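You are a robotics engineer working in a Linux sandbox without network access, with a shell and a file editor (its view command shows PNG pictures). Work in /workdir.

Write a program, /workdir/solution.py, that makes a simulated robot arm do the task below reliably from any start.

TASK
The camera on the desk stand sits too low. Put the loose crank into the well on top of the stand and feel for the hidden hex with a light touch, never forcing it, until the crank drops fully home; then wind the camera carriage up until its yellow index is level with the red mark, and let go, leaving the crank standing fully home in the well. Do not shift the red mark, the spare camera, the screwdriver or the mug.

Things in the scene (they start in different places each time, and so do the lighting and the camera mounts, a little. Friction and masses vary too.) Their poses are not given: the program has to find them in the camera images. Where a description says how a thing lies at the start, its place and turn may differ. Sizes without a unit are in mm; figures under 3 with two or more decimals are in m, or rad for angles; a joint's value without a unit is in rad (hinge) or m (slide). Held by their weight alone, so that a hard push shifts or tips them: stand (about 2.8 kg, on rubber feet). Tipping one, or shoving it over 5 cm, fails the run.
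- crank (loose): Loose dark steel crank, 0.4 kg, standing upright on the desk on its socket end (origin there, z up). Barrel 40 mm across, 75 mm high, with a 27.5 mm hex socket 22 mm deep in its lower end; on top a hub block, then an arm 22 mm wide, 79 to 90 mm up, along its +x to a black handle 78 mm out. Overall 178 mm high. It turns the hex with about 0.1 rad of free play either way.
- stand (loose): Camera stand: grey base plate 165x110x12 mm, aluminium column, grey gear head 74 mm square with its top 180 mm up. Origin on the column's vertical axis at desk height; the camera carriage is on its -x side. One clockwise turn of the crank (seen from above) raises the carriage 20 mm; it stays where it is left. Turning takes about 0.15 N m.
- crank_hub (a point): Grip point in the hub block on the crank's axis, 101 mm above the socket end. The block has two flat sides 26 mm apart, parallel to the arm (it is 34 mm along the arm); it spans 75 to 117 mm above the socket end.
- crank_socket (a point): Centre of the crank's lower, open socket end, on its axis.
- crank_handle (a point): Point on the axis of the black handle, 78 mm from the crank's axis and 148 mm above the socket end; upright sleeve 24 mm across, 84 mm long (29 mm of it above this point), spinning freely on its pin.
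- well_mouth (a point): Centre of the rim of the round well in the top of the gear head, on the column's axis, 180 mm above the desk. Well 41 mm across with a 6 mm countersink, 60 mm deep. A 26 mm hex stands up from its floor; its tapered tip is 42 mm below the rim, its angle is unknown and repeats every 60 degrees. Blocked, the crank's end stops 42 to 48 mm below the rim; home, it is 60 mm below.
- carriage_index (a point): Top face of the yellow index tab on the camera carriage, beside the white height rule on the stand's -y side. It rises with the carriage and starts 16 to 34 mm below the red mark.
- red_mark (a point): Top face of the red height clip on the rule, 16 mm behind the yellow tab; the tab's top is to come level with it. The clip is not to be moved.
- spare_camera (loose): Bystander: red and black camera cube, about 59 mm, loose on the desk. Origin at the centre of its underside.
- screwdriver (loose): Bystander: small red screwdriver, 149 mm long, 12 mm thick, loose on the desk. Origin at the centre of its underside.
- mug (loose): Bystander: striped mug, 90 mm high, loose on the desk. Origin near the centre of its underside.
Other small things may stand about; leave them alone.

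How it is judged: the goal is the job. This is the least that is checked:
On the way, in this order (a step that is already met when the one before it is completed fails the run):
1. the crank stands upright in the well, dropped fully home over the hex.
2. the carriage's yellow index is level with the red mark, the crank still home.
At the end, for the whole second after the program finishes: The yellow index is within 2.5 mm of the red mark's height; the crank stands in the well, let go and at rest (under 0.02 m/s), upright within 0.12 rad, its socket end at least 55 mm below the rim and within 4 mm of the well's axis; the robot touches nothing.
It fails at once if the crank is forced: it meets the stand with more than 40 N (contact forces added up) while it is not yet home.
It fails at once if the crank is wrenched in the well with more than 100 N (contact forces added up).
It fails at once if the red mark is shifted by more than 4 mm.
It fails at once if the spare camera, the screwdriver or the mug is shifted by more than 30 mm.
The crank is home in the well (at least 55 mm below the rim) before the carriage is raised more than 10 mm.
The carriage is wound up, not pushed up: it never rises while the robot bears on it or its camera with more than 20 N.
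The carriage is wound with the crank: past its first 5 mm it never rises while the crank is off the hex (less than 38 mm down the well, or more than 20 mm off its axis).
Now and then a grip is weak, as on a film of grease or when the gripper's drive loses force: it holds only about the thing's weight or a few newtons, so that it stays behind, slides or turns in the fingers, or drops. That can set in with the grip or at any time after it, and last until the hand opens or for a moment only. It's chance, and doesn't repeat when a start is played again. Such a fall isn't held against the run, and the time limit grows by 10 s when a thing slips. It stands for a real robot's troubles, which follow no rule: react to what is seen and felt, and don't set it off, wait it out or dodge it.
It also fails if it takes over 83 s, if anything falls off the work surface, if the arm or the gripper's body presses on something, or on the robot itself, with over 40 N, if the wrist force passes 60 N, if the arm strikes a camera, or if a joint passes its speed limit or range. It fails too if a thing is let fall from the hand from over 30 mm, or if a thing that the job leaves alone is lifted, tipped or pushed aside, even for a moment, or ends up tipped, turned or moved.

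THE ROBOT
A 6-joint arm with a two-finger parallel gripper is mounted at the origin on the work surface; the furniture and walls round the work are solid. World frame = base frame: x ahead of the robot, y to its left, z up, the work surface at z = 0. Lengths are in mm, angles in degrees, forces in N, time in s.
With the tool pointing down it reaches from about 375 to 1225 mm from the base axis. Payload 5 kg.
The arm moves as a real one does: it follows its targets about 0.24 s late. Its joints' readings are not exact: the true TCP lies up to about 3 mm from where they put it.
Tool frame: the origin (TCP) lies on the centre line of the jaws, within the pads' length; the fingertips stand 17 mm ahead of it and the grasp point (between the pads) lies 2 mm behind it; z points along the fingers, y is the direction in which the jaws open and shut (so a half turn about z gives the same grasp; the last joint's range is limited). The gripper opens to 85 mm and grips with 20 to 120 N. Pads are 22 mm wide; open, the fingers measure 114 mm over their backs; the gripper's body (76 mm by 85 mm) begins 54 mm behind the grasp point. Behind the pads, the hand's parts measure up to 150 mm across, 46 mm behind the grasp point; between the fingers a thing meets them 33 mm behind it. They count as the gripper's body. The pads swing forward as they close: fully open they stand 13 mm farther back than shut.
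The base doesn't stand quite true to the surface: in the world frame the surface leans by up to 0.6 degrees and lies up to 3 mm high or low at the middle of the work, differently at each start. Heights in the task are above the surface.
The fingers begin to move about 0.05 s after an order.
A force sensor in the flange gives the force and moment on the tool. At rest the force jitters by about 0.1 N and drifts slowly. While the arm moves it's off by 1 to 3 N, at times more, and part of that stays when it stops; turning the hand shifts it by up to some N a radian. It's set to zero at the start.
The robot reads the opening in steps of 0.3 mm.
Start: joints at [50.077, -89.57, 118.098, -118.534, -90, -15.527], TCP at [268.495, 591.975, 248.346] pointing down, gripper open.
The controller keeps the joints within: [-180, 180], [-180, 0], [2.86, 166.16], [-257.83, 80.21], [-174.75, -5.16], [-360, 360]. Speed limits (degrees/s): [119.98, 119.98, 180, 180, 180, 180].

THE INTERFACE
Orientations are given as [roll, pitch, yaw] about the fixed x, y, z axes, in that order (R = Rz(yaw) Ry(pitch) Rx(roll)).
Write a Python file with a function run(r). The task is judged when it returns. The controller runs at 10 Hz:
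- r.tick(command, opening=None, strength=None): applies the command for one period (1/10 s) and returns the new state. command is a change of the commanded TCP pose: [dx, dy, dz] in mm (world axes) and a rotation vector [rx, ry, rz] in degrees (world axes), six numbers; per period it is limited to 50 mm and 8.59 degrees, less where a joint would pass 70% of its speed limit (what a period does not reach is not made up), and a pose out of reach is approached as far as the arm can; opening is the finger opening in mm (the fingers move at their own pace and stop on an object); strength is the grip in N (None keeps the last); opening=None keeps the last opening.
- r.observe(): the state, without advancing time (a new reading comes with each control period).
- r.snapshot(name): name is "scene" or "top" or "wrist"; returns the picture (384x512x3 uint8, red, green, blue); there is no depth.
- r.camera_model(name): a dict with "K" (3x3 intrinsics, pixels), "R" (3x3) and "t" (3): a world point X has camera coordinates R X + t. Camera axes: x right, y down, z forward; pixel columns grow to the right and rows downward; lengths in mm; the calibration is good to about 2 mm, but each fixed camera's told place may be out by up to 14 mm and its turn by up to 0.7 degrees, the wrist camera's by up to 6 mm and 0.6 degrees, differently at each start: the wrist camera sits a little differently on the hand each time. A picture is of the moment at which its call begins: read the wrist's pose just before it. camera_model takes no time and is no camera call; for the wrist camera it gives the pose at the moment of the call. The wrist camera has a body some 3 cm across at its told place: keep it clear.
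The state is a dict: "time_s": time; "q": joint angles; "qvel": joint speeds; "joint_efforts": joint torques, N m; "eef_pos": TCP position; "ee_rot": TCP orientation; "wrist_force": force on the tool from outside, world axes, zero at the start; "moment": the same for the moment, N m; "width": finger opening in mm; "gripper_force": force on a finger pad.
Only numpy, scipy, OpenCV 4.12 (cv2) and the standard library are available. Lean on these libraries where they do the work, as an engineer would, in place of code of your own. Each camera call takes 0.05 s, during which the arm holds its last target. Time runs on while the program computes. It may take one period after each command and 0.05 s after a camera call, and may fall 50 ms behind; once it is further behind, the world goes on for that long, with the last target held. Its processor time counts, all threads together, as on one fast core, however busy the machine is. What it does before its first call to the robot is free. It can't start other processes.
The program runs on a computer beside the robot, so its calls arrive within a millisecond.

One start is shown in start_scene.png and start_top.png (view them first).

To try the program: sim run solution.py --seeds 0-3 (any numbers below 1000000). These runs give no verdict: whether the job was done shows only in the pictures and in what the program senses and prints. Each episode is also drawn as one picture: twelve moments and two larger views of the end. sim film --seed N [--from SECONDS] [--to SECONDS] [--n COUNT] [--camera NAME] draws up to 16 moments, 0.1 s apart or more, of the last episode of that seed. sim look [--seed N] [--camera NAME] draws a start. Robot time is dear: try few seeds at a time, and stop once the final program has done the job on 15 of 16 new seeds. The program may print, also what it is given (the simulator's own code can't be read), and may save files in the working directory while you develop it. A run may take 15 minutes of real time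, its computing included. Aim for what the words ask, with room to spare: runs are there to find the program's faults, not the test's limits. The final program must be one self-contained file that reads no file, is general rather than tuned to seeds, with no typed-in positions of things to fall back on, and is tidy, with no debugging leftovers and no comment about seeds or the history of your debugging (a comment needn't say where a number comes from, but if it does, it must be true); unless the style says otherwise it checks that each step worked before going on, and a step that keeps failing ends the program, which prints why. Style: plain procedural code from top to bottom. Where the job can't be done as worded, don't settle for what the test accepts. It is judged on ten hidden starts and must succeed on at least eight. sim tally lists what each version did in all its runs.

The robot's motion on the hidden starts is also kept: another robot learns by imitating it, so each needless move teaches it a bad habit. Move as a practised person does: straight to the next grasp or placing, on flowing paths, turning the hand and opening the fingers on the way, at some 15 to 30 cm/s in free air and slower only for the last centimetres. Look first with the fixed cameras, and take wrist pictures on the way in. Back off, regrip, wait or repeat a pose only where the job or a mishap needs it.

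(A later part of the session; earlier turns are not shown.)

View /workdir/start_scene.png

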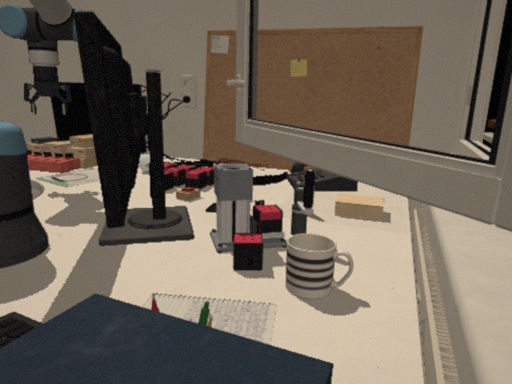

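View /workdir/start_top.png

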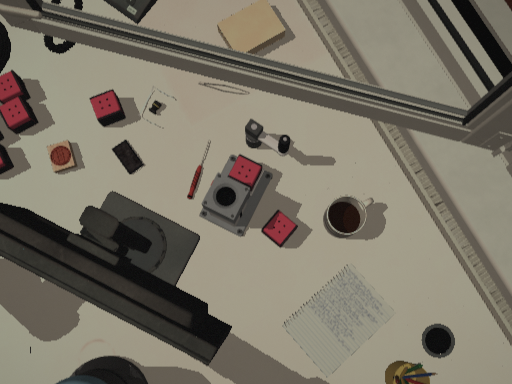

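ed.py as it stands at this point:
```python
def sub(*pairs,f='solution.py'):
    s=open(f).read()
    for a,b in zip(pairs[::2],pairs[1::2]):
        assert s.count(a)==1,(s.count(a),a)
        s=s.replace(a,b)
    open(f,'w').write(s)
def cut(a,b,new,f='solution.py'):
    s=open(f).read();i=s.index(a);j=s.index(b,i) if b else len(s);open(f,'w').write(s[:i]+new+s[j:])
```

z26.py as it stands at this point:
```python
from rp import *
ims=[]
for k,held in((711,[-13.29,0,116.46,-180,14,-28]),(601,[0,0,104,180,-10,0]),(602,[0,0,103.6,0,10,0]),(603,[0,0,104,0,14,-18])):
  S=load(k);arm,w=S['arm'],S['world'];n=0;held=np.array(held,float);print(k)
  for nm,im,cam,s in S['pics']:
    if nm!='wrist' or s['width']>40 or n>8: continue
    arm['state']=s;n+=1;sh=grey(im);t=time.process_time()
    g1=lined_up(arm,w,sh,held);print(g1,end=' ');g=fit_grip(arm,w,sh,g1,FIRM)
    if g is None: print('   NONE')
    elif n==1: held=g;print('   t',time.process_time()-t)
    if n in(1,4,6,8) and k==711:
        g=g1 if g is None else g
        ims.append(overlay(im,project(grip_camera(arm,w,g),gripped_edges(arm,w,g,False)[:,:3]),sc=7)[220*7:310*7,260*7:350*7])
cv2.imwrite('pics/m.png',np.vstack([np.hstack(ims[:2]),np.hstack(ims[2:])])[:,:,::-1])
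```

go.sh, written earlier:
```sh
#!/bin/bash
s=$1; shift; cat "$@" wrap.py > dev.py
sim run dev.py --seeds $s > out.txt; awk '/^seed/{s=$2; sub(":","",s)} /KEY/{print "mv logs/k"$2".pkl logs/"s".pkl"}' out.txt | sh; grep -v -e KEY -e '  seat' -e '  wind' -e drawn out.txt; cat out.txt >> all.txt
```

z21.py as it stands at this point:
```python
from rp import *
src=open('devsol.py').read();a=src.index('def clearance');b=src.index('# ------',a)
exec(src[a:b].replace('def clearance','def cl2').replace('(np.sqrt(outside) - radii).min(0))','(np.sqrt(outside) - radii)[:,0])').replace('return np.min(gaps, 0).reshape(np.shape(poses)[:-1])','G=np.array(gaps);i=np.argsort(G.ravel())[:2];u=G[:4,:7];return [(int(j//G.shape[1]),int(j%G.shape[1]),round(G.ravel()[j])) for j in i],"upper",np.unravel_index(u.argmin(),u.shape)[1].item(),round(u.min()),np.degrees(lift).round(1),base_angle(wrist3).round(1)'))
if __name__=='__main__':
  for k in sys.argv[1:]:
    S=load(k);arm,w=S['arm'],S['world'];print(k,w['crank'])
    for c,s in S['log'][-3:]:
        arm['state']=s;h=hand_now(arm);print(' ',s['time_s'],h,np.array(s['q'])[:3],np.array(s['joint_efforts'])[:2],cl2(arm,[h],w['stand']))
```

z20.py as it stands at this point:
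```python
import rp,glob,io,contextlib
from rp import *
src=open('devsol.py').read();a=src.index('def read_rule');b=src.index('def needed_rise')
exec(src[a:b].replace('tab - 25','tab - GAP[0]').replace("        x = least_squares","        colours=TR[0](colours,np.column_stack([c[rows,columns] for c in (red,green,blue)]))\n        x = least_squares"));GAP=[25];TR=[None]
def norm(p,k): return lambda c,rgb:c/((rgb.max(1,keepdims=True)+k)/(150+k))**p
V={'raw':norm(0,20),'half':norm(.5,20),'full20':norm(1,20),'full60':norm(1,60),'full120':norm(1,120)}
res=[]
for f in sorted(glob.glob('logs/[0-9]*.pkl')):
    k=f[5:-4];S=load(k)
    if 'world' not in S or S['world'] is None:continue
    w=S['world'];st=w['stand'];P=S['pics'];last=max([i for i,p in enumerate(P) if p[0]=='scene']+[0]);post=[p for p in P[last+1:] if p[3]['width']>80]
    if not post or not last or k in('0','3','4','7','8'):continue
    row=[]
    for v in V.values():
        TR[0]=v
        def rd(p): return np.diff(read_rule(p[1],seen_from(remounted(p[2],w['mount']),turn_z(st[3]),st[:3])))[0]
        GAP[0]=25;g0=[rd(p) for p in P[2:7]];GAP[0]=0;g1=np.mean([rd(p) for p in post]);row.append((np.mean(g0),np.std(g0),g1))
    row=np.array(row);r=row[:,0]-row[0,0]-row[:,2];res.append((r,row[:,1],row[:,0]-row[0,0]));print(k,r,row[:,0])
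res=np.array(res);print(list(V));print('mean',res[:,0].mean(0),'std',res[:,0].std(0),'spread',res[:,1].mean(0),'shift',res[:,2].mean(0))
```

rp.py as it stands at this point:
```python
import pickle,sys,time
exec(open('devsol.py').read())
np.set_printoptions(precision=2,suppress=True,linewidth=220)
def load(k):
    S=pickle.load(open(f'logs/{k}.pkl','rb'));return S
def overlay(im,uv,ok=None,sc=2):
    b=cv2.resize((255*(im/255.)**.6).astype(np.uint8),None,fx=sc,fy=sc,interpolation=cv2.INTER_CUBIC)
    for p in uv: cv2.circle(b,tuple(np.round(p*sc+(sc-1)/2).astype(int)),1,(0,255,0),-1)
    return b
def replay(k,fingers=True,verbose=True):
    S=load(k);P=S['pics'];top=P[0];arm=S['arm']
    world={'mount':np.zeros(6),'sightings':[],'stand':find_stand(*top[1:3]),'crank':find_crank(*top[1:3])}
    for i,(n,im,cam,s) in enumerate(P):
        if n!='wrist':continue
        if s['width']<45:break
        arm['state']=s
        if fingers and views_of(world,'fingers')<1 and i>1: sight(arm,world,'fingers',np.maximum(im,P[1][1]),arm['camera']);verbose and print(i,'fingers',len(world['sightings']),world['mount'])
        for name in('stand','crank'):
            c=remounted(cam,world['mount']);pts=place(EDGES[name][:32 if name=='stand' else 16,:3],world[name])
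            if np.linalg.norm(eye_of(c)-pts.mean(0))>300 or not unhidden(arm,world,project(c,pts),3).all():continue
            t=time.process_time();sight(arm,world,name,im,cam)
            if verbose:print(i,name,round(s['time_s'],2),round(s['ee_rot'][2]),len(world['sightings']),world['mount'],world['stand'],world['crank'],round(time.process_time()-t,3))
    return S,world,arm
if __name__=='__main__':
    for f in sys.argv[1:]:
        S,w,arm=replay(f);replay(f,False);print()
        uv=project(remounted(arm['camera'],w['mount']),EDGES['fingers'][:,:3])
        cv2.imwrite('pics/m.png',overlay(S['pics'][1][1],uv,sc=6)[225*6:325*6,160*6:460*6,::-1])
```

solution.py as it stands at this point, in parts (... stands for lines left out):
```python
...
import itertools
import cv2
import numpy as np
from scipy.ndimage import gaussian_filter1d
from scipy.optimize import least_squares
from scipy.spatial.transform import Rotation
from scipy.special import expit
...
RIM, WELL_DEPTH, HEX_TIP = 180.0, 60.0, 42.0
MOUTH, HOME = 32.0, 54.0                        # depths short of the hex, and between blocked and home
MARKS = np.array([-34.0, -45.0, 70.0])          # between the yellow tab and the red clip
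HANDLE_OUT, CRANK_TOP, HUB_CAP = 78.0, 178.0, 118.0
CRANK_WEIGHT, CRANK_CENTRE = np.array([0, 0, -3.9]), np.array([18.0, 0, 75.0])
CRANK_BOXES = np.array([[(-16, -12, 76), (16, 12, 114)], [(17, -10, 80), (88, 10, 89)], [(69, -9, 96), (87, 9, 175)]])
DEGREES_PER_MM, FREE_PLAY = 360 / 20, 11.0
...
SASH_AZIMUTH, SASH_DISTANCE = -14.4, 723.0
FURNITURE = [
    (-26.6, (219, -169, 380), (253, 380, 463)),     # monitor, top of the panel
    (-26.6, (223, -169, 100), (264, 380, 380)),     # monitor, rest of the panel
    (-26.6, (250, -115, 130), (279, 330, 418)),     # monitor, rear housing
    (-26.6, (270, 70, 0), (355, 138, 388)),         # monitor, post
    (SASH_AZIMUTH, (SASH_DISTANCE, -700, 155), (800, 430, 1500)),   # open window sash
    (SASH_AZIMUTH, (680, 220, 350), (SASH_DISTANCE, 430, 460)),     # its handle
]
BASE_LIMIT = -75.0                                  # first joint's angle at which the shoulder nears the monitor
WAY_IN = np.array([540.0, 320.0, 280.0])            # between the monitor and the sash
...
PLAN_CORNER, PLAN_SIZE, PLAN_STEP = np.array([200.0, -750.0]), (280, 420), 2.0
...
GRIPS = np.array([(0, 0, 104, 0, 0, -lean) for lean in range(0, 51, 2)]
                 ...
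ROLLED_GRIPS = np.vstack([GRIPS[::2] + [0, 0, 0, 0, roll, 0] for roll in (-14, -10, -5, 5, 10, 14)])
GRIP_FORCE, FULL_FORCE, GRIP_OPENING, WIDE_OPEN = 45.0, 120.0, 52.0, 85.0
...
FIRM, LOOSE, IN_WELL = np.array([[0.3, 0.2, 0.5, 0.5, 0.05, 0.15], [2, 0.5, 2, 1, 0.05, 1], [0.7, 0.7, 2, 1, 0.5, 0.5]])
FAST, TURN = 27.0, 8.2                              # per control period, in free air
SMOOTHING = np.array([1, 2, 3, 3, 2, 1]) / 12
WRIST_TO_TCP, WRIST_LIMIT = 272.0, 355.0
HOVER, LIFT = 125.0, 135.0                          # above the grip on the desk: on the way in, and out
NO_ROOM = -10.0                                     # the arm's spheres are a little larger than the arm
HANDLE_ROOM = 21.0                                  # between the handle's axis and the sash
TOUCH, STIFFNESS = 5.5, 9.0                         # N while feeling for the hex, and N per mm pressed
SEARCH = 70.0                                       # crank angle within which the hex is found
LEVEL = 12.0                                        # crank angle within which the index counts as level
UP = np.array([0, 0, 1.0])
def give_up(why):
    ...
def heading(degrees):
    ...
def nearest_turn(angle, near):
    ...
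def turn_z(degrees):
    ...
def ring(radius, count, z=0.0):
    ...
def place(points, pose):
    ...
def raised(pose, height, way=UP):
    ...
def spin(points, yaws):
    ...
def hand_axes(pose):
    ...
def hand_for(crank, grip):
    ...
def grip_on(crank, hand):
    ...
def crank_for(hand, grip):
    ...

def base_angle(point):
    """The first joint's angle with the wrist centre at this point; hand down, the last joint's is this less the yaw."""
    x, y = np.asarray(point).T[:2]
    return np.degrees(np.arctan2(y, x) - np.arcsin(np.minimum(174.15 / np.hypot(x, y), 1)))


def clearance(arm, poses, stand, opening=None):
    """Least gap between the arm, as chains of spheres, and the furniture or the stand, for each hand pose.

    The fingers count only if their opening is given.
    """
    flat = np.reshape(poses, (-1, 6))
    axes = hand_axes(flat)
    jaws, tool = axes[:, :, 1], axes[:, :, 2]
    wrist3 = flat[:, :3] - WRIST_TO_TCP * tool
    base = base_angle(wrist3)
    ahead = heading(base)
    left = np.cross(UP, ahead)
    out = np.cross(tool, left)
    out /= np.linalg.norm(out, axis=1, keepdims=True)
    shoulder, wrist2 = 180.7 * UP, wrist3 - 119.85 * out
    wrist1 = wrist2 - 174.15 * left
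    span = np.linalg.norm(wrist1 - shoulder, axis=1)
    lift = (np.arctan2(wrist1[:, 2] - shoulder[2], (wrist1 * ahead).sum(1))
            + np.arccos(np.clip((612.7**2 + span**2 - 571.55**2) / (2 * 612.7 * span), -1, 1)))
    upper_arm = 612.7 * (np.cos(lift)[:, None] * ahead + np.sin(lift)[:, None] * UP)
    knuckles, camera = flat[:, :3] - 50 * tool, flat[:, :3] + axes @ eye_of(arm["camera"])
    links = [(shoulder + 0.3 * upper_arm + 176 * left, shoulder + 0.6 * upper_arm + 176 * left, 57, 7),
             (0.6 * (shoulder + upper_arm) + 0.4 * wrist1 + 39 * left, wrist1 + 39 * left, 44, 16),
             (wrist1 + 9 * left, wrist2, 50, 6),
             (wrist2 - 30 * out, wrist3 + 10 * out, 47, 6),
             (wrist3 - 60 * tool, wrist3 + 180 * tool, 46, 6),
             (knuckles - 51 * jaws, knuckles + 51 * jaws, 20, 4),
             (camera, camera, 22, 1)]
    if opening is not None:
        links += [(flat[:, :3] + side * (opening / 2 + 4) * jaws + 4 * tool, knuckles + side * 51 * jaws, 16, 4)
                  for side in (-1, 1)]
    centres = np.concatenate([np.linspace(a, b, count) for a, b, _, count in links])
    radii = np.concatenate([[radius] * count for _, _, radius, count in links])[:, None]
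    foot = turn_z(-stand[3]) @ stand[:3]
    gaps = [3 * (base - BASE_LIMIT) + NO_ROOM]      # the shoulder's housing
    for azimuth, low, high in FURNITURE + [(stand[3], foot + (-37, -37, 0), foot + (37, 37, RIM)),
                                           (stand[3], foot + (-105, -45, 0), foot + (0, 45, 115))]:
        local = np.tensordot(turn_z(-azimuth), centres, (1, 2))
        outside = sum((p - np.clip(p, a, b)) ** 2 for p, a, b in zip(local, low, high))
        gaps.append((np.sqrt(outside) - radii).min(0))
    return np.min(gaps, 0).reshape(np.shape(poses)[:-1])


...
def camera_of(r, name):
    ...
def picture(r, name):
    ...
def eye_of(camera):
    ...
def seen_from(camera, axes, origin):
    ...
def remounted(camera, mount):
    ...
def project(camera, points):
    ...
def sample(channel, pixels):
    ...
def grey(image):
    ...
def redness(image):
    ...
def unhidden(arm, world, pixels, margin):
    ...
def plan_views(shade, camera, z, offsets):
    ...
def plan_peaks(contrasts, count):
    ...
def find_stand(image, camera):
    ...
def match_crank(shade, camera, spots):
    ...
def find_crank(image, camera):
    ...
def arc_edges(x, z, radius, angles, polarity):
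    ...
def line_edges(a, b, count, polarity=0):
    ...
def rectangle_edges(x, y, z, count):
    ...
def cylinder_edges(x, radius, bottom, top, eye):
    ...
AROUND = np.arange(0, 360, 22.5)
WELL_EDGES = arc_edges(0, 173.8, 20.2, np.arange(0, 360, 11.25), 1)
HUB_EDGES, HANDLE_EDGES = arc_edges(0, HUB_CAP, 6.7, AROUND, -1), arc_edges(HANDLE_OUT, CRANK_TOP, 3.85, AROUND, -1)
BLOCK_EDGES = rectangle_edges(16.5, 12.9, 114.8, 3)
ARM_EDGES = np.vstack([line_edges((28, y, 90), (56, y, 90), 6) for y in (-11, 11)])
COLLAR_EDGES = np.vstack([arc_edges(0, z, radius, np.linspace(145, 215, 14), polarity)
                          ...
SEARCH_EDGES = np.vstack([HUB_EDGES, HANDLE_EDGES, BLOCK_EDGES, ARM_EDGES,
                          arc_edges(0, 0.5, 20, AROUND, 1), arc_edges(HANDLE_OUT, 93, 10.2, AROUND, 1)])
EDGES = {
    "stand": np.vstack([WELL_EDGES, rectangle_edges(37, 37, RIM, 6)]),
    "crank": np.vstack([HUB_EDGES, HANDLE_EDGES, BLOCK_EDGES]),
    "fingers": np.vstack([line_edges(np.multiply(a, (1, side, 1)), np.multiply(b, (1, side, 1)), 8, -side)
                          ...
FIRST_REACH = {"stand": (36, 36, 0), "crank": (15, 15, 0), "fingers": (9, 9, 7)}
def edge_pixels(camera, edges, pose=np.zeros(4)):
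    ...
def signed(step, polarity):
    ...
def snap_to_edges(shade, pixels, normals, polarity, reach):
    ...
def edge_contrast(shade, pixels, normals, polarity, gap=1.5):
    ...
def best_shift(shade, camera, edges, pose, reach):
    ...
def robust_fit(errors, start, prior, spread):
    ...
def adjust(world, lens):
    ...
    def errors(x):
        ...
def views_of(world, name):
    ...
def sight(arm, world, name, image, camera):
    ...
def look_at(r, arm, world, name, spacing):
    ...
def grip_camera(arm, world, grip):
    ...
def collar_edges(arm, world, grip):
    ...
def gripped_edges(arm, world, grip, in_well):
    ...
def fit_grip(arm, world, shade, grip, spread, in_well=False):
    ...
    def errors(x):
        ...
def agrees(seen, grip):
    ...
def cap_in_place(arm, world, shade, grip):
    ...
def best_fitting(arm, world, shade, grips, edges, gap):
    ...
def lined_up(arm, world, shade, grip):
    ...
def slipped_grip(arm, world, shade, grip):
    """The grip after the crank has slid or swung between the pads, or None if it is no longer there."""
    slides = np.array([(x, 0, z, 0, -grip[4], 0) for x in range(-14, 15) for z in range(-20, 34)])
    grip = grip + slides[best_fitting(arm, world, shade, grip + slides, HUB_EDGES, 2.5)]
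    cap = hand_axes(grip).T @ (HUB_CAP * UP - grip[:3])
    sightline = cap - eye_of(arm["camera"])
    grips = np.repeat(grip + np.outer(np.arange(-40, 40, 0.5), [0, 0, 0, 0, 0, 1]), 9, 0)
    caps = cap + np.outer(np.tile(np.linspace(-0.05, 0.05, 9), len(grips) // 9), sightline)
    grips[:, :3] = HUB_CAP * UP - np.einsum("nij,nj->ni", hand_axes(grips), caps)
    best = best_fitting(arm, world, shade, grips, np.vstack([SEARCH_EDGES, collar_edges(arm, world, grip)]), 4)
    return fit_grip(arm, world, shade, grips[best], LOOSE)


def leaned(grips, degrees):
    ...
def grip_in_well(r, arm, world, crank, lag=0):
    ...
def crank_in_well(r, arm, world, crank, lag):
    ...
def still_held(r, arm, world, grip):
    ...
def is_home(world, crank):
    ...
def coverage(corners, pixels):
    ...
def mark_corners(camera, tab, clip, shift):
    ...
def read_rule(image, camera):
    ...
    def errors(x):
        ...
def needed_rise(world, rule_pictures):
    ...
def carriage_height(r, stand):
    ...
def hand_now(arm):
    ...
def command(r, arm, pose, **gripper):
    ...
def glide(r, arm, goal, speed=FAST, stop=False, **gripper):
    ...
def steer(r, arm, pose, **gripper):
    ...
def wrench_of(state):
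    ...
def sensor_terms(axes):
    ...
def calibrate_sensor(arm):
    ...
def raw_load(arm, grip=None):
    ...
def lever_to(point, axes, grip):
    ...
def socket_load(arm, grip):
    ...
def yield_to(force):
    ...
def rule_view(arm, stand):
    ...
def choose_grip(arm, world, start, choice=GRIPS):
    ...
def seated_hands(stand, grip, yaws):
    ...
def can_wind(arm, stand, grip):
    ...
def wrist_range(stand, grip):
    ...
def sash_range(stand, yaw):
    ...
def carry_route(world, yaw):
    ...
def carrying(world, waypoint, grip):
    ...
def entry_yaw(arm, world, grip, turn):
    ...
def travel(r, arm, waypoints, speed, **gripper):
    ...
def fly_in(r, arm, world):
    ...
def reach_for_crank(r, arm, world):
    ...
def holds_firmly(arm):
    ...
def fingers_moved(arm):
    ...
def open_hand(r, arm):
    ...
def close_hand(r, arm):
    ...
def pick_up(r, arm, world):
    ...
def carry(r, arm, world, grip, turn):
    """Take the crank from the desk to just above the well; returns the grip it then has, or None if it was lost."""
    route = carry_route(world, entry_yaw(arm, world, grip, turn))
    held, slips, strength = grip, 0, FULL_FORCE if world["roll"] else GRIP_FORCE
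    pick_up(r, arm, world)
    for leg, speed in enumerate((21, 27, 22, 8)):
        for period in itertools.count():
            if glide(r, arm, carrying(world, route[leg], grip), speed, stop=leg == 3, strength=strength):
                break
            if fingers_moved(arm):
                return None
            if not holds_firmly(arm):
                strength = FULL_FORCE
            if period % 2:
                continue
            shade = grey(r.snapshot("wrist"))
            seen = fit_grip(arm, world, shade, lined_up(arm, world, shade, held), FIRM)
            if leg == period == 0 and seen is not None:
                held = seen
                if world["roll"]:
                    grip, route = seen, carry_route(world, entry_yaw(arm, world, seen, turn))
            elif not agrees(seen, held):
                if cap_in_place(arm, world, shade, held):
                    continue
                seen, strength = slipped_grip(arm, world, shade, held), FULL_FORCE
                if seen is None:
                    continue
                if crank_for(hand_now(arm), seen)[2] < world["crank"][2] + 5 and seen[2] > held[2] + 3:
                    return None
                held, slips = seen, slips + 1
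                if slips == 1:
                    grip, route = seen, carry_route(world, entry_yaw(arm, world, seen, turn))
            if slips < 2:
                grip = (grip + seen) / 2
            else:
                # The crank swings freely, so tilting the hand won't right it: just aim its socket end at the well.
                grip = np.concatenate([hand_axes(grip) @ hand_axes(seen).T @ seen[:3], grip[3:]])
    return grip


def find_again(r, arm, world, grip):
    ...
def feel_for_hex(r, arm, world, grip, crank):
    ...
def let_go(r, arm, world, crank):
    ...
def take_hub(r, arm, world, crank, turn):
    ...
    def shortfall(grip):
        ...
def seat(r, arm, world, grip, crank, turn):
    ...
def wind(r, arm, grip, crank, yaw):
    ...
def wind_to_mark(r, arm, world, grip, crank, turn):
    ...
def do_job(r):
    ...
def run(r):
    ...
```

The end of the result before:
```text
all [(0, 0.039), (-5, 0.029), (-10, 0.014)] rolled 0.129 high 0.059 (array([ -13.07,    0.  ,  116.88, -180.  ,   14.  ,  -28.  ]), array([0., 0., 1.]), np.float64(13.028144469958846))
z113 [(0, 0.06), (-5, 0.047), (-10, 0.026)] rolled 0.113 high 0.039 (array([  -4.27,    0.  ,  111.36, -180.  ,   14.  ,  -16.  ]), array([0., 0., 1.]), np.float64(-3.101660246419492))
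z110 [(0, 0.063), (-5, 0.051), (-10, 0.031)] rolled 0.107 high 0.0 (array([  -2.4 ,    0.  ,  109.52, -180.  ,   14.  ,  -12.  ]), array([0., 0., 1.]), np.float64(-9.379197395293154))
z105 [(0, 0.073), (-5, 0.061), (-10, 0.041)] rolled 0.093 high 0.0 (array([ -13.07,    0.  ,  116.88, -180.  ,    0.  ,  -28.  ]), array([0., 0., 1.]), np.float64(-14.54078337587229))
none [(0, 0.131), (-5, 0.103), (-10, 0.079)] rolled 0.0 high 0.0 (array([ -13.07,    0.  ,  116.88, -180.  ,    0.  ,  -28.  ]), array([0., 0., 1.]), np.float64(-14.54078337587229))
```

```bash
cd /workdir && python - <<'E'
from ed import *
sub('''    grips = grip - [(0, y, z, 0, roll, 0) for y in (-1, 0, 1) for z in range(-3, 2)
''','''    freedom = np.interp(grip[2], [108, 114], [1, 0.15])     # held by the hub's top, it has little leverage to do so
    grips = grip - [(0, y, freedom * z, 0, freedom * roll, 0) for y in (-1, 0, 1) for z in range(-3, 2)
''',
'''[(x, 0, z, 0, -grip[4], 0) for''','''[(x, 0, z, 0, 0, 0) for''',
'''    grips = np.repeat(grip + np.outer(np.arange(-40, 40, 0.5), [0, 0, 0, 0, 0, 1]), 9, 0)
''','''    rolls = np.linspace(0, -grip[4], 1 + int(abs(grip[4]) / 3))
    grips = np.repeat(grip + [(0, 0, 0, 0, roll, tilt) for roll in rolls for tilt in np.arange(-40, 40, 0.5)], 9, 0)
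''',
'''            seen = fit_grip(arm, world, shade, lined_up(arm, world, shade, held), FIRM)
            if leg == period == 0 and seen is not None:
                held = seen
                if world["roll"]:
                    grip, route = seen, carry_route(world, entry_yaw(arm, world, seen, turn))
            elif not agrees(seen, held):
''','''            expected = lined_up(arm, world, shade, held)
            seen = fit_grip(arm, world, shade, expected, FIRM)
            if leg == period == 0:
                held = expected if seen is None else seen
                if world["roll"]:
                    grip, route = held, carry_route(world, entry_yaw(arm, world, held, turn))
            if not agrees(seen, held):
''',f='devsol.py')
E
python z26.py | head -12; ./go.sh 711 devsol.py post.py; grep fit out.txt
```

```text
711
[ -13.29    1.    116.76 -180.     13.58  -28.  ] fit 7.95 [ -12.98    1.13  116.39 -179.79   12.49  -27.65] 0.88 0.62 23.5 113
   t 0.01665198000000001
[ -12.98    1.13  116.84 -179.79   10.62  -27.65] fit 8.30 [ -12.98    1.16  116.39 -179.76   11.71  -27.31] 0.81 0.59 23.5 113
[ -12.98    1.13  116.84 -179.79   10.62  -27.65] fit 8.55 [ -13.01    1.16  116.44 -179.76   11.7   -27.33] 0.81 0.64 23.5 113
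[ -12.98    1.13  116.24 -179.79   11.46  -27.65] fit 8.90 [ -13.      1.18  116.12 -179.73   12.3   -27.44] 0.81 0.6 23.5 113
[ -12.98    1.13  116.84 -179.79   11.65  -27.65] fit 9.15 [ -13.08    1.19  116.8  -179.72   12.5   -27.58] 0.81 0.62 23.5 113
[ -12.98    1.13  116.84 -179.79   12.49  -27.65] fit 9.50 [ -13.13    1.19  117.07 -179.72   12.79  -27.77] 0.88 0.79 23.5 113
[ -12.98    1.13  116.84 -179.79   12.4   -27.65] fit 9.75 [ -13.14    1.18  117.1  -179.73   12.79  -27.8 ] 0.88 0.83 23.5 113
[ -12.98    1.13  116.84 -179.79   12.49  -27.65] fit 10.00 [ -13.13    1.18  117.05 -179.73   12.93  -27.77] 0.88 0.81 23.5 113
[ -12.98    1.13  116.84 -179.79   12.4   -27.65] fit 10.25 [ -13.13    1.19  117.07 -179.72   13.04  -27.79] 0.88 0.83 23.5 113
601
seed 711: ran (33.45 s)
  peaks (forces smoothed over 0.04 s; joint_speed as a share of its limit): {'wrist_N': 13.26, 'joint_speed': 0.45}
  printed:
    grip [ -13.07    0.    116.88 -180.     14.    -28.  ] [0. 0. 1.] 2 [ 329.82 -281.86  116.88   82.     14.    -28.  ]
    grip [ -13.07    0.    116.88 -180.     14.    -28.  ] [0. 0. 1.] 2 [ 329.82 -281.86  116.88   82.     14.    -28.  ]
    grip [ -13.07    0.    116.88 -180.     14.    -28.  ] [0. 0. 1.] 13 [ 345.35 -291.3   116.88   82.     14.    -28.  ]
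    [-4.14 -0.83  0.38  0.05 -0.15 -0.33] [ 463.64 -200.15   -3.37  147.39] [ 342.84 -306.76   -2.9   262.18] [3, 5, 1] [ -13.29    0.    116.46 -180.     14.    -28.  ]
    24.4 24.3 23.9 23.9 24.1 room 18 entry 320 318 262 False
    room 19 entry 320 317 262 False
    let go 15.9 [ -0.51  -1.07 120.   319.37]
    let go 23.9 [  -0.03   -1.19  120.   -124.51]
    The carriage had 24.1 mm to go; the scene camera saw it rise 24.4 mm.
    done 25.05
    LEVEL [78.8 79.3] 0.49
1 run
    fit 7.95 [ -12.98    1.14  116.52 -179.79   12.5   -27.65] 0.88 0.62 23.5 113
    fit 8.30 [ -12.96    1.15  116.02 -179.77   11.76  -27.34] 0.81 0.6 23.5 113
    fit 8.55 [ -12.98    1.15  116.   -179.77   11.8   -27.31] 0.81 0.61 23.5 113
    fit 8.90 [ -12.97    1.15  116.2  -179.77   11.72  -27.36] 0.81 0.64 23.5 113
    fit 9.15 [ -13.      1.16  116.34 -179.76   11.77  -27.35] 0.81 0.64 23.5 113
    fit 9.50 [ -13.      1.15  116.27 -179.77   11.9   -27.38] 0.81 0.69 23.5 113
    fit 9.75 [ -13.05    1.14  116.36 -179.79   12.21  -27.43] 0.81 0.86 23.5 113
    fit 10.00 [ -13.09    1.11  116.48 -179.83   12.11  -27.45] 0.88 0.86 23.5 113
    fit 10.25 [ -13.06    1.16  116.33 -179.76   12.32  -27.44] 0.81 0.88 23.5 113
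    fit 15.95 [ -13.35   -1.13  113.09 -181.14    9.77  -27.78] 1.0 1.0 51.9 0
    fit 23.90 [   0.23    0.46  105.25 -182.29    0.12   -0.71] 1.0 1.0 51.9 0
```

```bash
cd /workdir && echo "MODE='stay';SW=0" > mode.py && ./go.sh 712 devsol.py mode.py fault.py | grep -v 'grip \['; echo "MODE='drop';SW=0" > mode.py && ./go.sh 713 devsol.py mode.py fault.py | grep -v 'grip \['
```

```text
seed 712: ran (25.05 s)
  peaks (forces smoothed over 0.04 s; joint_speed as a share of its limit): {'wrist_N': 14.89, 'joint_speed': 0.57}
  printed:
    [ 1.82  0.38 -2.18 -0.58  0.26  0.12] [ 504.68 -151.78    0.65  150.53] [ 528.43 -333.14    1.41  131.54] [3, 5, 1] [ -0.12   0.   104.21   0.     0.     0.  ]
    14.9 14.9 14.8 14.8 14.6 room 49 entry 132 -43 132 True
    FAULT stay 7.35
    SLIP
    LOST 7.8
    room 48 entry 132 -43 132 True
    let go 22.6 [   1.44   -0.13  120.   -140.61]
    The carriage had 14.8 mm to go; the scene camera saw it rise 14.2 mm.
1 run
seed 713: ran (23.15 s)
  peaks (forces smoothed over 0.04 s; joint_speed as a share of its limit): {'wrist_N': 12.35, 'joint_speed': 0.54}
  printed:
    [-3.45  2.3  -1.98  0.58 -0.63  0.06] [ 548.17 -207.11   -0.7   132.92] [ 462.09 -379.46    0.54  206.08] [3, 7, 1] [ -0.06   0.   103.9    0.     0.     0.  ]
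    15.9 15.9 15.7 15.1 14.6 room 46 entry 206 -30 206 True
    FAULT drop 10.35
    LOST 10.4
    let go 20.6 [  -0.05   -0.08  120.   -119.01]
    The carriage had 15.6 mm to go; the scene camera saw it rise 15.9 mm.
1 run
```

```bash
cd /workdir && grep -v '# DEV' devsol.py > solution.py && awk 'length>120' solution.py; python -c "import solution"; md5sum solution.py; sim run solution.py --seeds 800-805 | grep -v -e drawn -e printed
```

```text
8d50e4f065b3932ca259eb9b006353af  solution.py
seed 800: ran (25.95 s)
  peaks (forces smoothed over 0.04 s; joint_speed as a share of its limit): {'wrist_N': 19.55, 'joint_speed': 0.57}
    The carriage had 22.7 mm to go; the scene camera saw it rise 23.7 mm.
seed 801: ran (28.15 s)
  peaks (forces smoothed over 0.04 s; joint_speed as a share of its limit): {'wrist_N': 14.29, 'joint_speed': 0.57}
    The carriage had 23.6 mm to go; the scene camera saw it rise 22.6 mm.
seed 802: ran (24.1 s)
  peaks (forces smoothed over 0.04 s; joint_speed as a share of its limit): {'wrist_N': 9.69, 'joint_speed': 0.46}
    The carriage had 24.1 mm to go; the scene camera saw it rise 23.7 mm.
seed 803: ran (25.5 s)
  peaks (forces smoothed over 0.04 s; joint_speed as a share of its limit): {'wrist_N': 11.66, 'joint_speed': 0.5}
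    The carriage had 22.2 mm to go; the scene camera saw it rise 22.2 mm.
seed 804: ran (25.2 s)
  peaks (forces smoothed over 0.04 s; joint_speed as a share of its limit): {'wrist_N': 23.78, 'joint_speed': 0.55}
    The carriage had 27.0 mm to go; the scene camera saw it rise 26.3 mm.
seed 805: ran (26.25 s)
  peaks (forces smoothed over 0.04 s; joint_speed as a share of its limit): {'wrist_N': 16.22, 'joint_speed': 0.55}
    The carriage had 19.0 mm to go; the scene camera saw it rise 17.8 mm.
6 run
```

```bash
cd /workdir && sim run solution.py --seeds 806-810 | grep -v -e drawn -e printed
```

```text
seed 806: ran (27.0 s)
  peaks (forces smoothed over 0.04 s; joint_speed as a share of its limit): {'wrist_N': 13.25, 'joint_speed': 0.57}
    The carriage had 27.5 mm to go; the scene camera saw it rise 28.0 mm.
seed 807: ran (6.7 s)
  peaks (forces smoothed over 0.04 s; joint_speed as a share of its limit): {'wrist_N': 0.99, 'joint_speed': 0.55}
    Stopped: the arm has no room to grip the crank
seed 808: ran (1.35 s)
  peaks (forces smoothed over 0.04 s; joint_speed as a share of its limit): {'wrist_N': 0.05, 'joint_speed': 0.0}
    Stopped: there is no upright crank in the top picture
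seed 809: ran (25.15 s)
  peaks (forces smoothed over 0.04 s; joint_speed as a share of its limit): {'wrist_N': 12.74, 'joint_speed': 0.45}
    The carriage had 21.0 mm to go; the scene camera saw it rise 21.3 mm.
seed 810: ran (28.9 s)
  peaks (forces smoothed over 0.04 s; joint_speed as a share of its limit): {'wrist_N': 13.61, 'joint_speed': 0.47}
    The carriage had 25.4 mm to go; the scene camera saw it rise 25.6 mm.
5 run
```

```bash
cd /workdir && ./go.sh 807-808 devsol.py; grep 'crank score' out.txt; python - <<'E'
import pickle,cv2,numpy as np
ims=[cv2.resize(pickle.load(open(f'logs/{k}.pkl','rb'))['pics'][0][1][100:384,150:450],None,fx=3,fy=3,interpolation=cv2.INTER_CUBIC) for k in(807,808)]
cv2.imwrite('pics/m.png',np.hstack(ims)[:,:,::-1])
E
```

View /workdir/pics/m.png

```text
seed 807: ran (6.7 s)
  peaks (forces smoothed over 0.04 s; joint_speed as a share of its limit): {'wrist_N': 0.99, 'joint_speed': 0.55}
  printed:
    grip [  0.   0. 104.   0. -14. -24.] [0. 0. 1.] 10 [ 395.2 -278.   104.   234.   -14.   -24. ]
    grip [  0.   0. 104.   0. -14. -24.] [0. 0. 1.] 10 [ 395.2 -278.   104.   234.   -14.   -24. ]
    grip [  0.   0. 104.   0. -14. -16.] [0. 0. 1.] -9 [ 380.97 -254.06  104.    234.    -14.    -16.  ]
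    grip [  0.   0. 104.   0. -14. -16.] [0. 0. 1.] -13 [ 377.26 -255.51  103.17  235.56  -14.    -16.  ]
    Stopped: the arm has no room to grip the crank
seed 808: ran (1.35 s)
  peaks (forces smoothed over 0.04 s; joint_speed as a share of its limit): {'wrist_N': 0.05, 'joint_speed': 0.0}
  printed:
    Stopped: there is no upright crank in the top picture
2 run
    crank score [ 395.2 -278.     0.   234. ] 0.9280522069620576
    crank score [ 508. -406.    0.   78.] 0.6504916968539628
```

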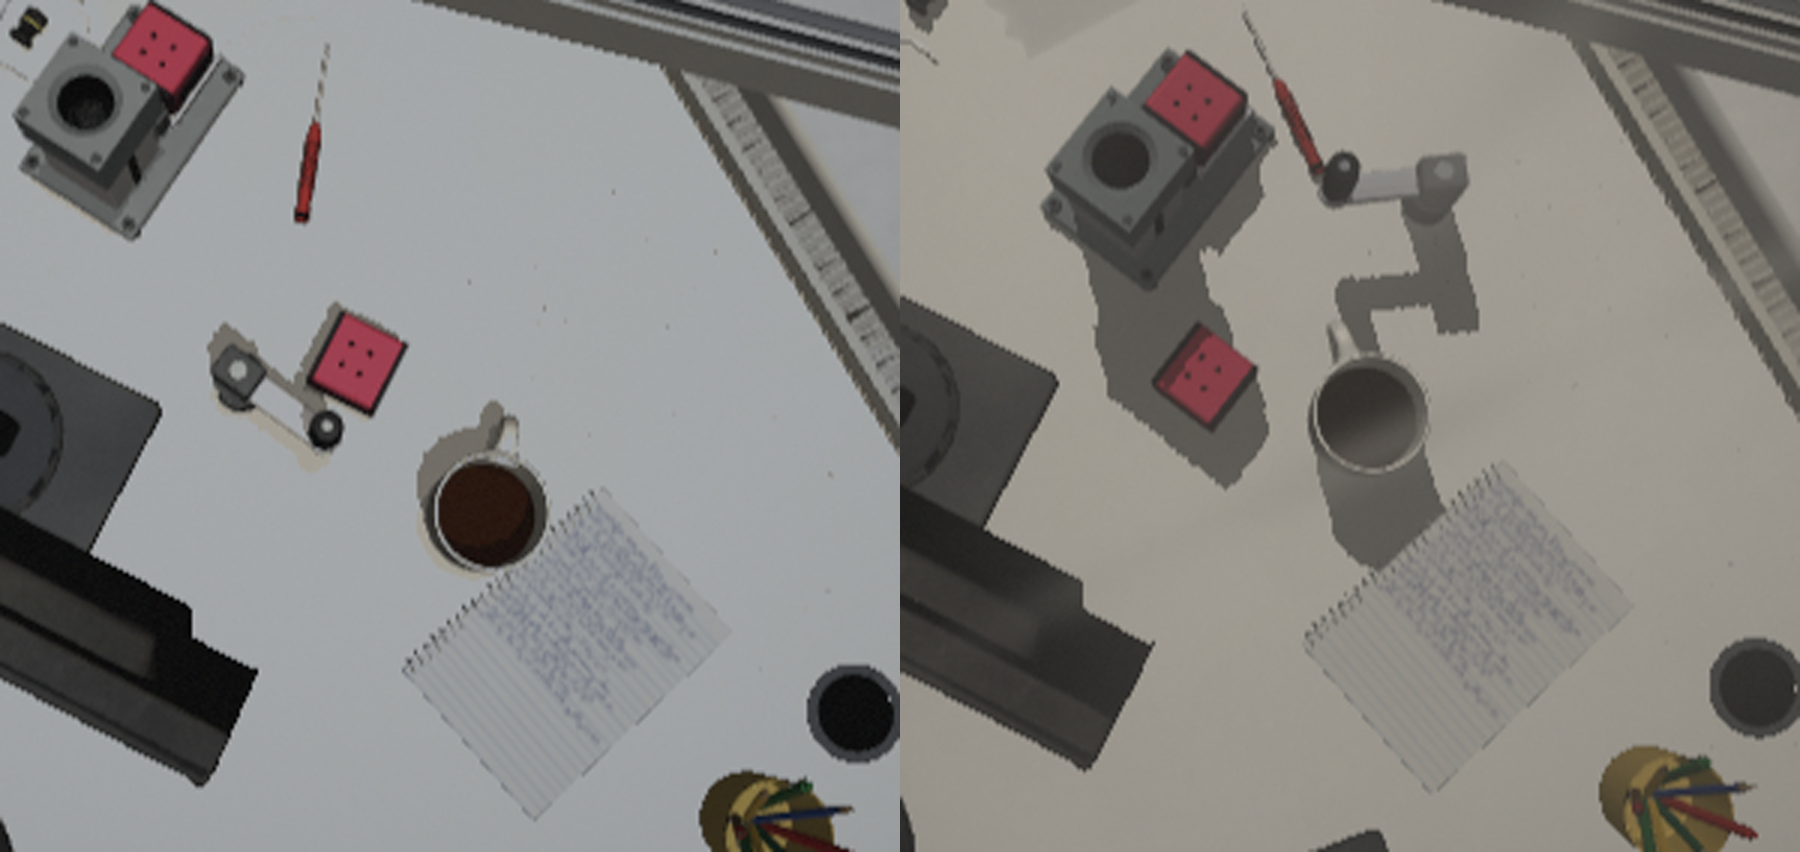

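```bash
cd /workdir && cat > z28.py <<'E'
from rp import *
import io,contextlib,rp
S=load(807);arm,w=S['arm'],S['world'];print(w['stand'],w['crank'])
src=open('devsol.py').read();a=src.index('def clearance');b=src.index('# ------',a)
exec(src[a:b].replace('def clearance','def cl2').replace('(np.sqrt(outside) - radii).min(0))','(np.sqrt(outside) - radii)[:,0])').replace('return np.min(gaps, 0).reshape(np.shape(poses)[:-1])','G=np.array(gaps[1:]);return round(gaps[0][0]),[(i,int(g.argmin()),round(g.min())) for i,g in enumerate(G) if g.min()<15]'))
s=np.r_[w['stand'][:3]+[-15,20,245],60,0,0]
for rolls in([0],[-14],[-18],[-22],[-26],[-30],[14],[22]):
    G=np.vstack([GRIPS+[0,0,0,0,r,0] for r in rolls])
    with contextlib.redirect_stdout(io.StringIO()): g,way,room=choose_grip(arm,w,s,G)
    h=hand_for(w['crank'],g);print(g,way,round(room),[cl2(arm,[raised(h,z,way)],w['stand'],52) for z in(0,60,125)])
E
python z28.py
cat > z29.py <<'E'
from rp import *
import io,contextlib,glob
for f in sorted(glob.glob('logs/[0-9]*.pkl')):
    S=pickle.load(open(f,'rb'));p=S['pics'][0]
    if p[0]!='top':continue
    o=io.StringIO()
    with contextlib.redirect_stdout(o): find_crank(p[1],p[2])
    print(f[5:-4],o.getvalue().split()[-1][:4],end='; ')
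E
python z29.py; ls *.pkl
```

```text
[ 561.7  -143.96    2.93  147.67] [ 377.86 -254.86    2.35  235.18]
[  0.   0. 104.   0.   0.  -4.] [0. 0. 1.] -44 [(53, [(0, 18, -44), (1, 23, -42), (2, 20, -44), (3, 29, -6)]), (53, [(0, 20, -44), (1, 23, 6), (2, 24, -31), (3, 29, 15)]), (53, [(0, 23, -8)])]
[  0.   0. 104.   0. -14. -16.] [0. 0. 1.] -12 [(79, [(0, 16, -11), (2, 18, 0), (3, 29, -12)]), (79, [(0, 17, 14)]), (79, [])]
[  0.   0. 104.   0. -18. -12.] [0. 0. 1.] 4 [(74, [(0, 16, 4)]), (74, []), (74, [])]
[  0.   0. 104.   0. -22.   0.] [0. 0. 1.] 16 [(58, []), (58, []), (58, [])]
[  0.   0. 104.   0. -26.   0.] [0. 0. 1.] 30 [(60, []), (60, []), (60, [])]
[  0.   0. 104.   0. -30.   0.] [0. 0. 1.] 43 [(61, []), (61, []), (61, [])]
[   0.    0.  104. -180.   14.    0.] [0. 0. 1.] -15 [(54, [(0, 17, -15), (2, 19, -5)]), (54, [(0, 18, 13)]), (54, [])]
[   0.    0.  104. -180.   22.    0.] [0. 0. 1.] 16 [(58, []), (58, []), (58, [])]
0 0.92; 10 0.90; 100 0.90; 101 0.92; 102 0.90; 103 0.92; 104 0.90; 11 0.90; 13 0.91; 18 0.92; 2 0.92; 201 0.90; 22 0.92; 3 0.91; 303 0.92; 304 0.90; 305 0.93; 4 0.92; 406 0.90; 510 0.86; 511 0.87; 601 0.92; 602 0.93; 603 0.89; 7 0.92; 711 0.93; 712 0.91; 713 0.91; 8 0.93; 807 0.92; 808 0.65; carry.pkl
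starts.pkl
```

```bash
cd /workdir && for c in top scene wrist; do sim look --seed 808 --camera $c; done; python - <<'E'
import glob,os,cv2,numpy as np
f=sorted(glob.glob('pics/*808*.png'),key=os.path.getmtime)[-3:];print(f)
cv2.imwrite('pics/m.png',np.hstack([cv2.resize(cv2.imread(x),(640,480)) for x in f]))
E
```

View /workdir/pics/m.png

```text
picture: /workdir/pics/look_3.png
picture: /workdir/pics/look_4.png
picture: /workdir/pics/look_5.png
[]
Traceback (most recent call last):
  File "<stdin>", line 3, in <module>
ValueError: need at least one array to concatenate
```

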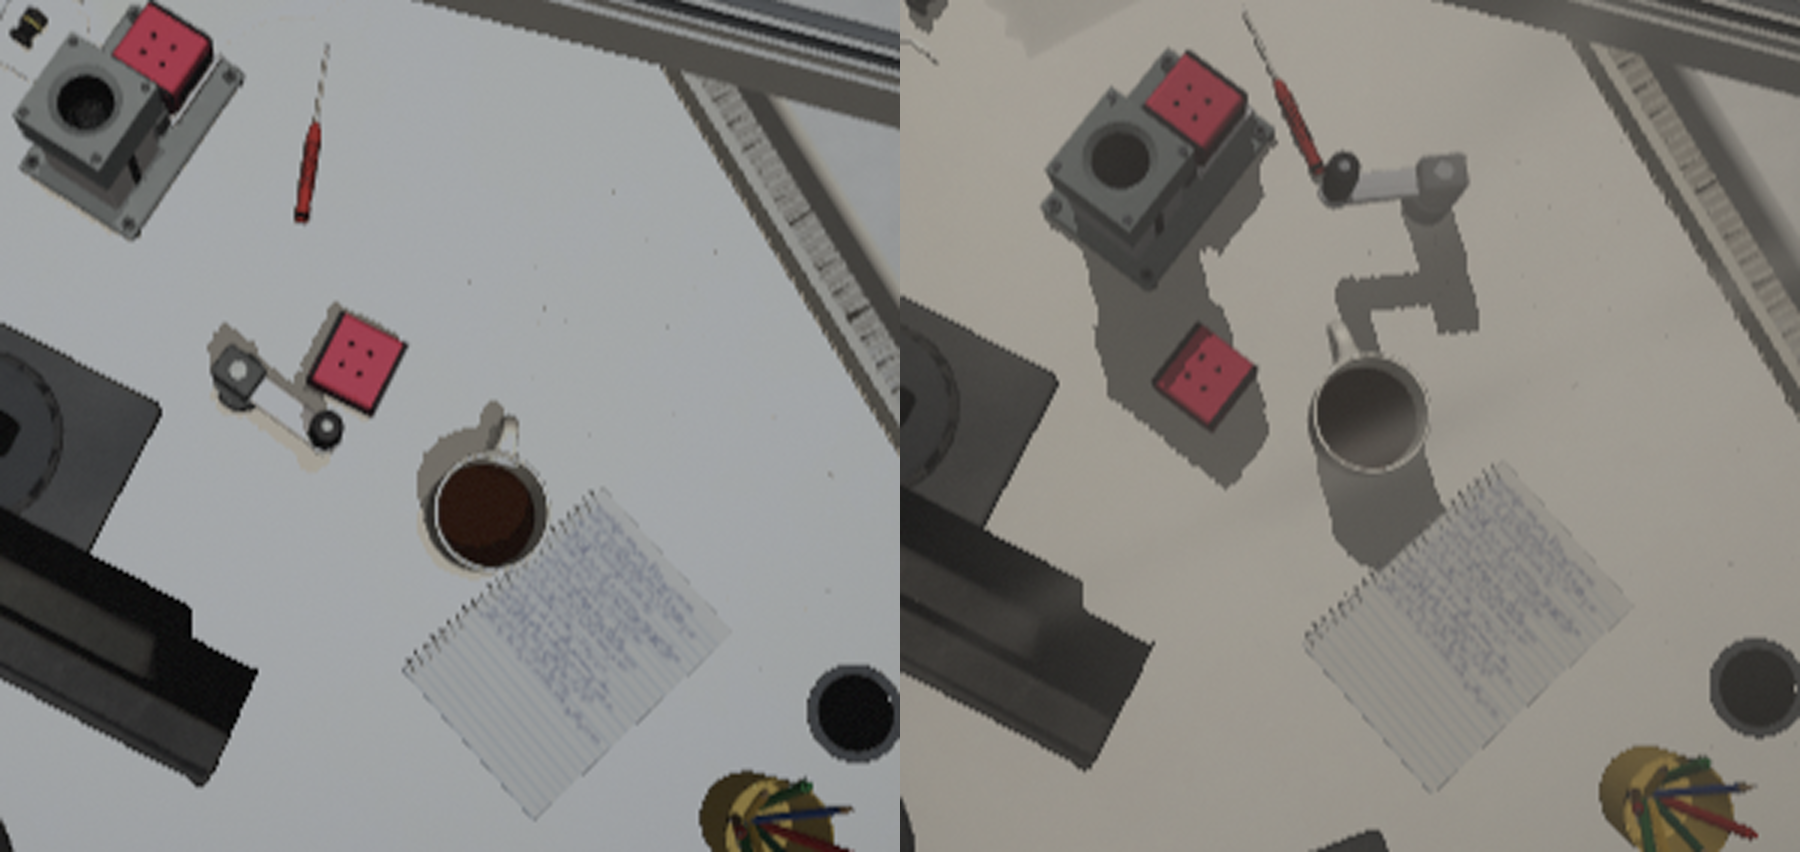

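```bash
cd /workdir && python - <<'E'
import cv2,numpy as np
cv2.imwrite('pics/m.png',np.hstack([cv2.resize(cv2.imread(f'pics/look_{i}.png'),(640,480)) for i in(3,4,5)]))
exec(open('rp.py').read().split("if __name__")[0])
S=load(808);im,cam=S['pics'][0][1:3];print(project(cam,place([(0,0,118),(78,0,178)],np.array([508,-406,0,78.]))))
print(grey(im)[150:166,324:339].astype(int))
E
```

View /workdir/pics/m.png

```text
[[297.34 155.31]
 [263.34 141.29]]
[[154 155 154 155 156 154 154 156 155 146 145 140 141 146 154]
 [146 146 140 140 140 137 134 134 133 121 121 113 114 123 138]
 [117 119 109 110 111 103 101 101 100 101 101 102 101 102 116]
 [ 95  95  97  97  98  98 108 105 102 100 101 101 102 101 119]
 [ 94  95  97  97  97 108 120 116 113 109 100 101 100 100 114]
 [ 94  96  97  98 101 120 122 121 120 118 105 100 101 100 102]
 [ 93  96  96  98 113 121 121 121 121 122 110 101  99 100  98]
 [ 94  95  96  97 113 121 121 122 120 122 109 100  99  98  95]
 [ 93  95  97  97 100 113 120 121 120 118 102  98  98  97  94]
 [ 92  95  96  96  98 100 109 111 111 107  98  97  98  96  96]
 [ 91  96  96  96  96  98  96  98  97  97  97  96  96  96  93]
 [ 89  95  95  96  96  96  95  94  95  93  93  93  92  92  89]
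 [ 86  92  92  92  92  91  91  90  89  87  87  87  85  84  98]
 [ 85  87  86  87  87  87  87  86  86  84  86  84  82  87 133]
 [ 84  84  84  86  85  84  84  84  84  85  82  82  82 112 155]
 [ 85  85  84  84  84  85  83  83  83  82  83  82 107 142 155]]
```

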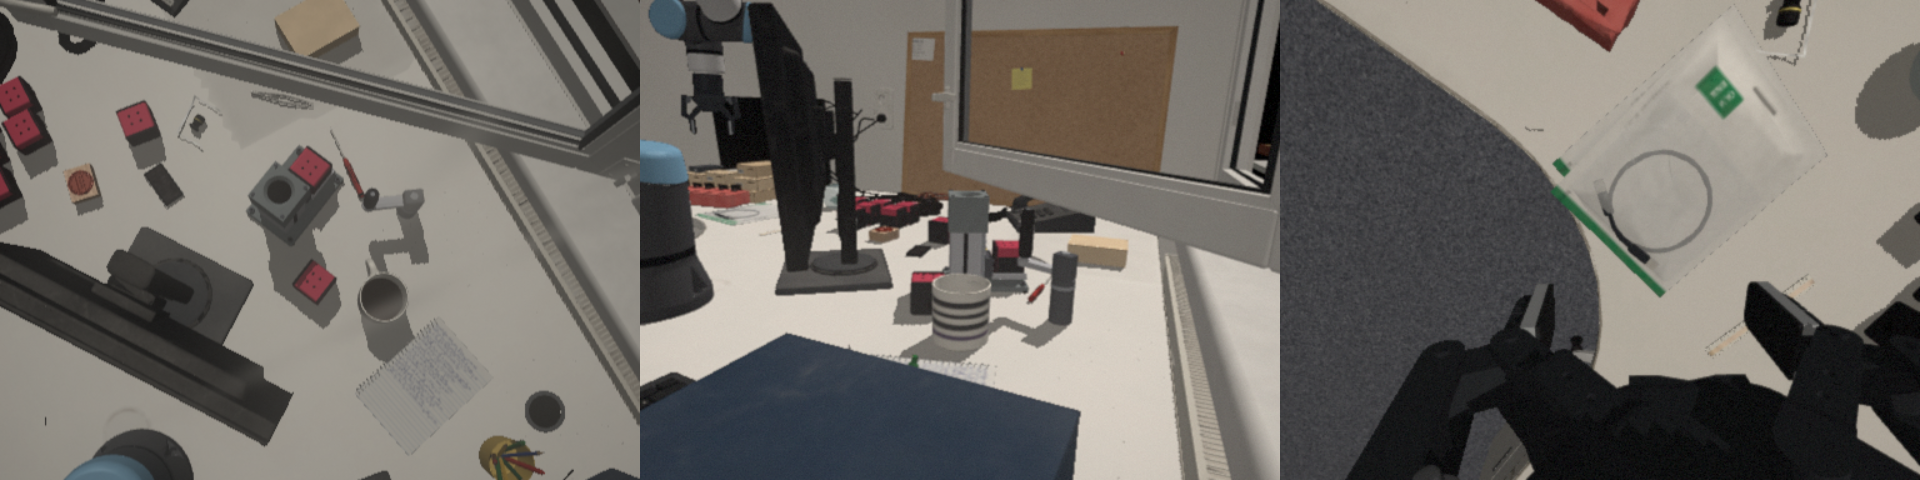

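```bash
cd /workdir && cat > z30.py <<'E'
from rp import *
import io,contextlib,glob,os
if not os.path.exists('tops.pkl'):
    T=[]
    for f in sorted(glob.glob('logs/[0-9]*.pkl')):
        p=pickle.load(open(f,'rb'))['pics'][0]
        if p[0]!='top':continue
        with contextlib.redirect_stdout(io.StringIO()): c=find_crank(p[1],p[2])
        if c is None:
            g=np.array([(x,y,0) for x in np.arange(480,540,.5) for y in np.arange(-520,-440,.5)]);c=np.r_[g[np.linalg.norm(project(p[2],g+118*UP)-[331,156.4],axis=1).argmin()],0]
            ys=np.arange(360.);c[3]=ys[np.linalg.norm(project(p[2],c[:3]+78*heading(ys)+178*UP)-[297.4,155.3],axis=1).argmin()]
        T.append((f[5:-4],p[1],p[2],c,find_stand(p[1],p[2])))
    pickle.dump(T,open('tops.pkl','wb'))
T=pickle.load(open('tops.pkl','rb'))
def haze(im,uv,a,s,rng):
    yy,xx=np.mgrid[:384,:512];A=(a*np.exp(-((xx-uv[0])**2+(yy-uv[1])**2)/2/s/s))[...,None]
    return np.clip(im*(1-A)+A*0.9*np.median(im,(0,1))+rng.normal(0,1.3,im.shape)*np.sqrt(A),0,255).astype(np.uint8)
def bench(fc,step=1):
  rng=np.random.default_rng(0)
  for name,pt,a,s in[('none',(0,0,118),0,10),('hub',(0,0,118),.55,18),('hub',(0,0,118),.7,18),('handle',(78,0,178),.55,18),('handle',(78,0,178),.7,18),('both',(40,0,150),.7,40),('blank',(40,0,130),1,0)]:
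    ok=[];sc=[];t=time.process_time()
    for k,im,cam,c,st in T[::step]:
        if k=='808' and a:continue
        uv=project(cam,place([pt],c))[0]
        if s: h=haze(im,uv,a,s,rng)
        else: h=im.copy();cv2.circle(h,tuple(uv.astype(int).tolist()),32,np.median(im,(0,1)).tolist(),-1)
        p,q=fc(h,cam);ok.append(np.hypot(*(p-c)[:2])<4 and abs(nearest_turn(p[3]-c[3],0))<5);sc.append(q)
        if k=='808':print('  808',p,c,q)
    print(name,a,sum(ok),len(ok),np.percentile(sc,[0,10,50,100]),round((time.process_time()-t)/len(ok),2))
def old(im,cam,n=10,m=None):
    shade=np.log(grey(im)+12)
    con=plan_views(shade,cam,HUB_CAP,[np.zeros(3)])-plan_views(shade,cam,HUB_CAP,ring(10.5,8))
    sp=plan_peaks(con,n)[0][:,None]+np.vstack([np.zeros(3),ring(1.2,4)])
    return (m or match_crank)(shade,cam,sp.reshape(-1,3))
def m2(shade,camera,spots):
    handle,yaws=[HANDLE_OUT,0,0],np.arange(0.0,360,2)
    parts=[(ring(0.5,2,HUB_CAP),1),(ring(4.2,6,HUB_CAP),1),(ring(10.5,10,HUB_CAP-1),-0.4),
           (ring(0.5,4,CRANK_TOP)+handle,0.7),(ring(7.5,10,CRANK_TOP-1)+handle,-1),([(x,y,90) for x in(36,44,52) for y in(-5,5)],1)]
    pattern=np.concatenate([[v]*len(p) for p,v in parts])
    seen=sample(shade,project(camera,spots[:,None,None]+spin(np.vstack([p for p,_ in parts]),yaws)))
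    def ncc(sl):
        p=pattern[sl]-pattern[sl].mean();s=seen[...,sl]-seen[...,sl].mean(2,keepdims=True)
        return s@p/np.linalg.norm(p)/(np.linalg.norm(s,axis=2)+EPS)
    score=np.mean([ncc(s) for s in(slice(0,18),slice(18,32),slice(18,None),slice(None))],0)
    i,j=np.unravel_index(score.argmax(),score.shape);return np.append(spots[i],yaws[j]),score.max()
if __name__=='__main__':
    bench(old);print();bench(lambda i,c:old(i,c,40));EPS=.05;print();bench(lambda i,c:old(i,c,40,m2))
E
python z30.py
```

```text
  808 [ 508. -406.    0.   78.] [ 507. -480.    0.   98.] 0.6504916968539628
none 0 30 31 [0.65 0.89 0.92 0.94] 0.04
hub 0.55 0 30 [0.59 0.63 0.66 0.75] 0.04
hub 0.7 0 30 [0.59 0.63 0.66 0.75] 0.04
handle 0.55 17 30 [0.63 0.73 0.78 0.86] 0.04
handle 0.7 4 30 [0.62 0.64 0.73 0.86] 0.04
both 0.7 0 30 [0.62 0.63 0.65 0.69] 0.04
blank 1 0 30 [0.59 0.63 0.65 0.68] 0.03

  808 [ 640.  -686.8    0.   240. ] [ 507. -480.    0.   98.] 0.6618083013804879
none 0 30 31 [0.66 0.89 0.92 0.94] 0.08
hub 0.55 3 30 [0.63 0.64 0.67 0.86] 0.08
hub 0.7 0 30 [0.63 0.64 0.67 0.75] 0.08
handle 0.55 17 30 [0.63 0.73 0.78 0.86] 0.08
handle 0.7 4 30 [0.63 0.65 0.73 0.86] 0.08
both 0.7 1 30 [0.64 0.64 0.66 0.79] 0.08
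blank 1 0 30 [0.63 0.64 0.66 0.68] 0.07

  808 [ 640.  -686.8    0.   240. ] [ 507. -480.    0.   98.] 0.6549915080240878
none 0 30 31 [0.65 0.95 0.97 0.97] 0.09
hub 0.55 3 30 [0.57 0.62 0.66 0.94] 0.09
hub 0.7 0 30 [0.57 0.62 0.65 0.75] 0.09
handle 0.55 30 30 [0.82 0.88 0.91 0.93] 0.09
handle 0.7 28 30 [0.74 0.82 0.86 0.89] 0.09
both 0.7 1 30 [0.57 0.61 0.64 0.91] 0.09
blank 1 0 30 [0.57 0.61 0.64 0.72] 0.08
```

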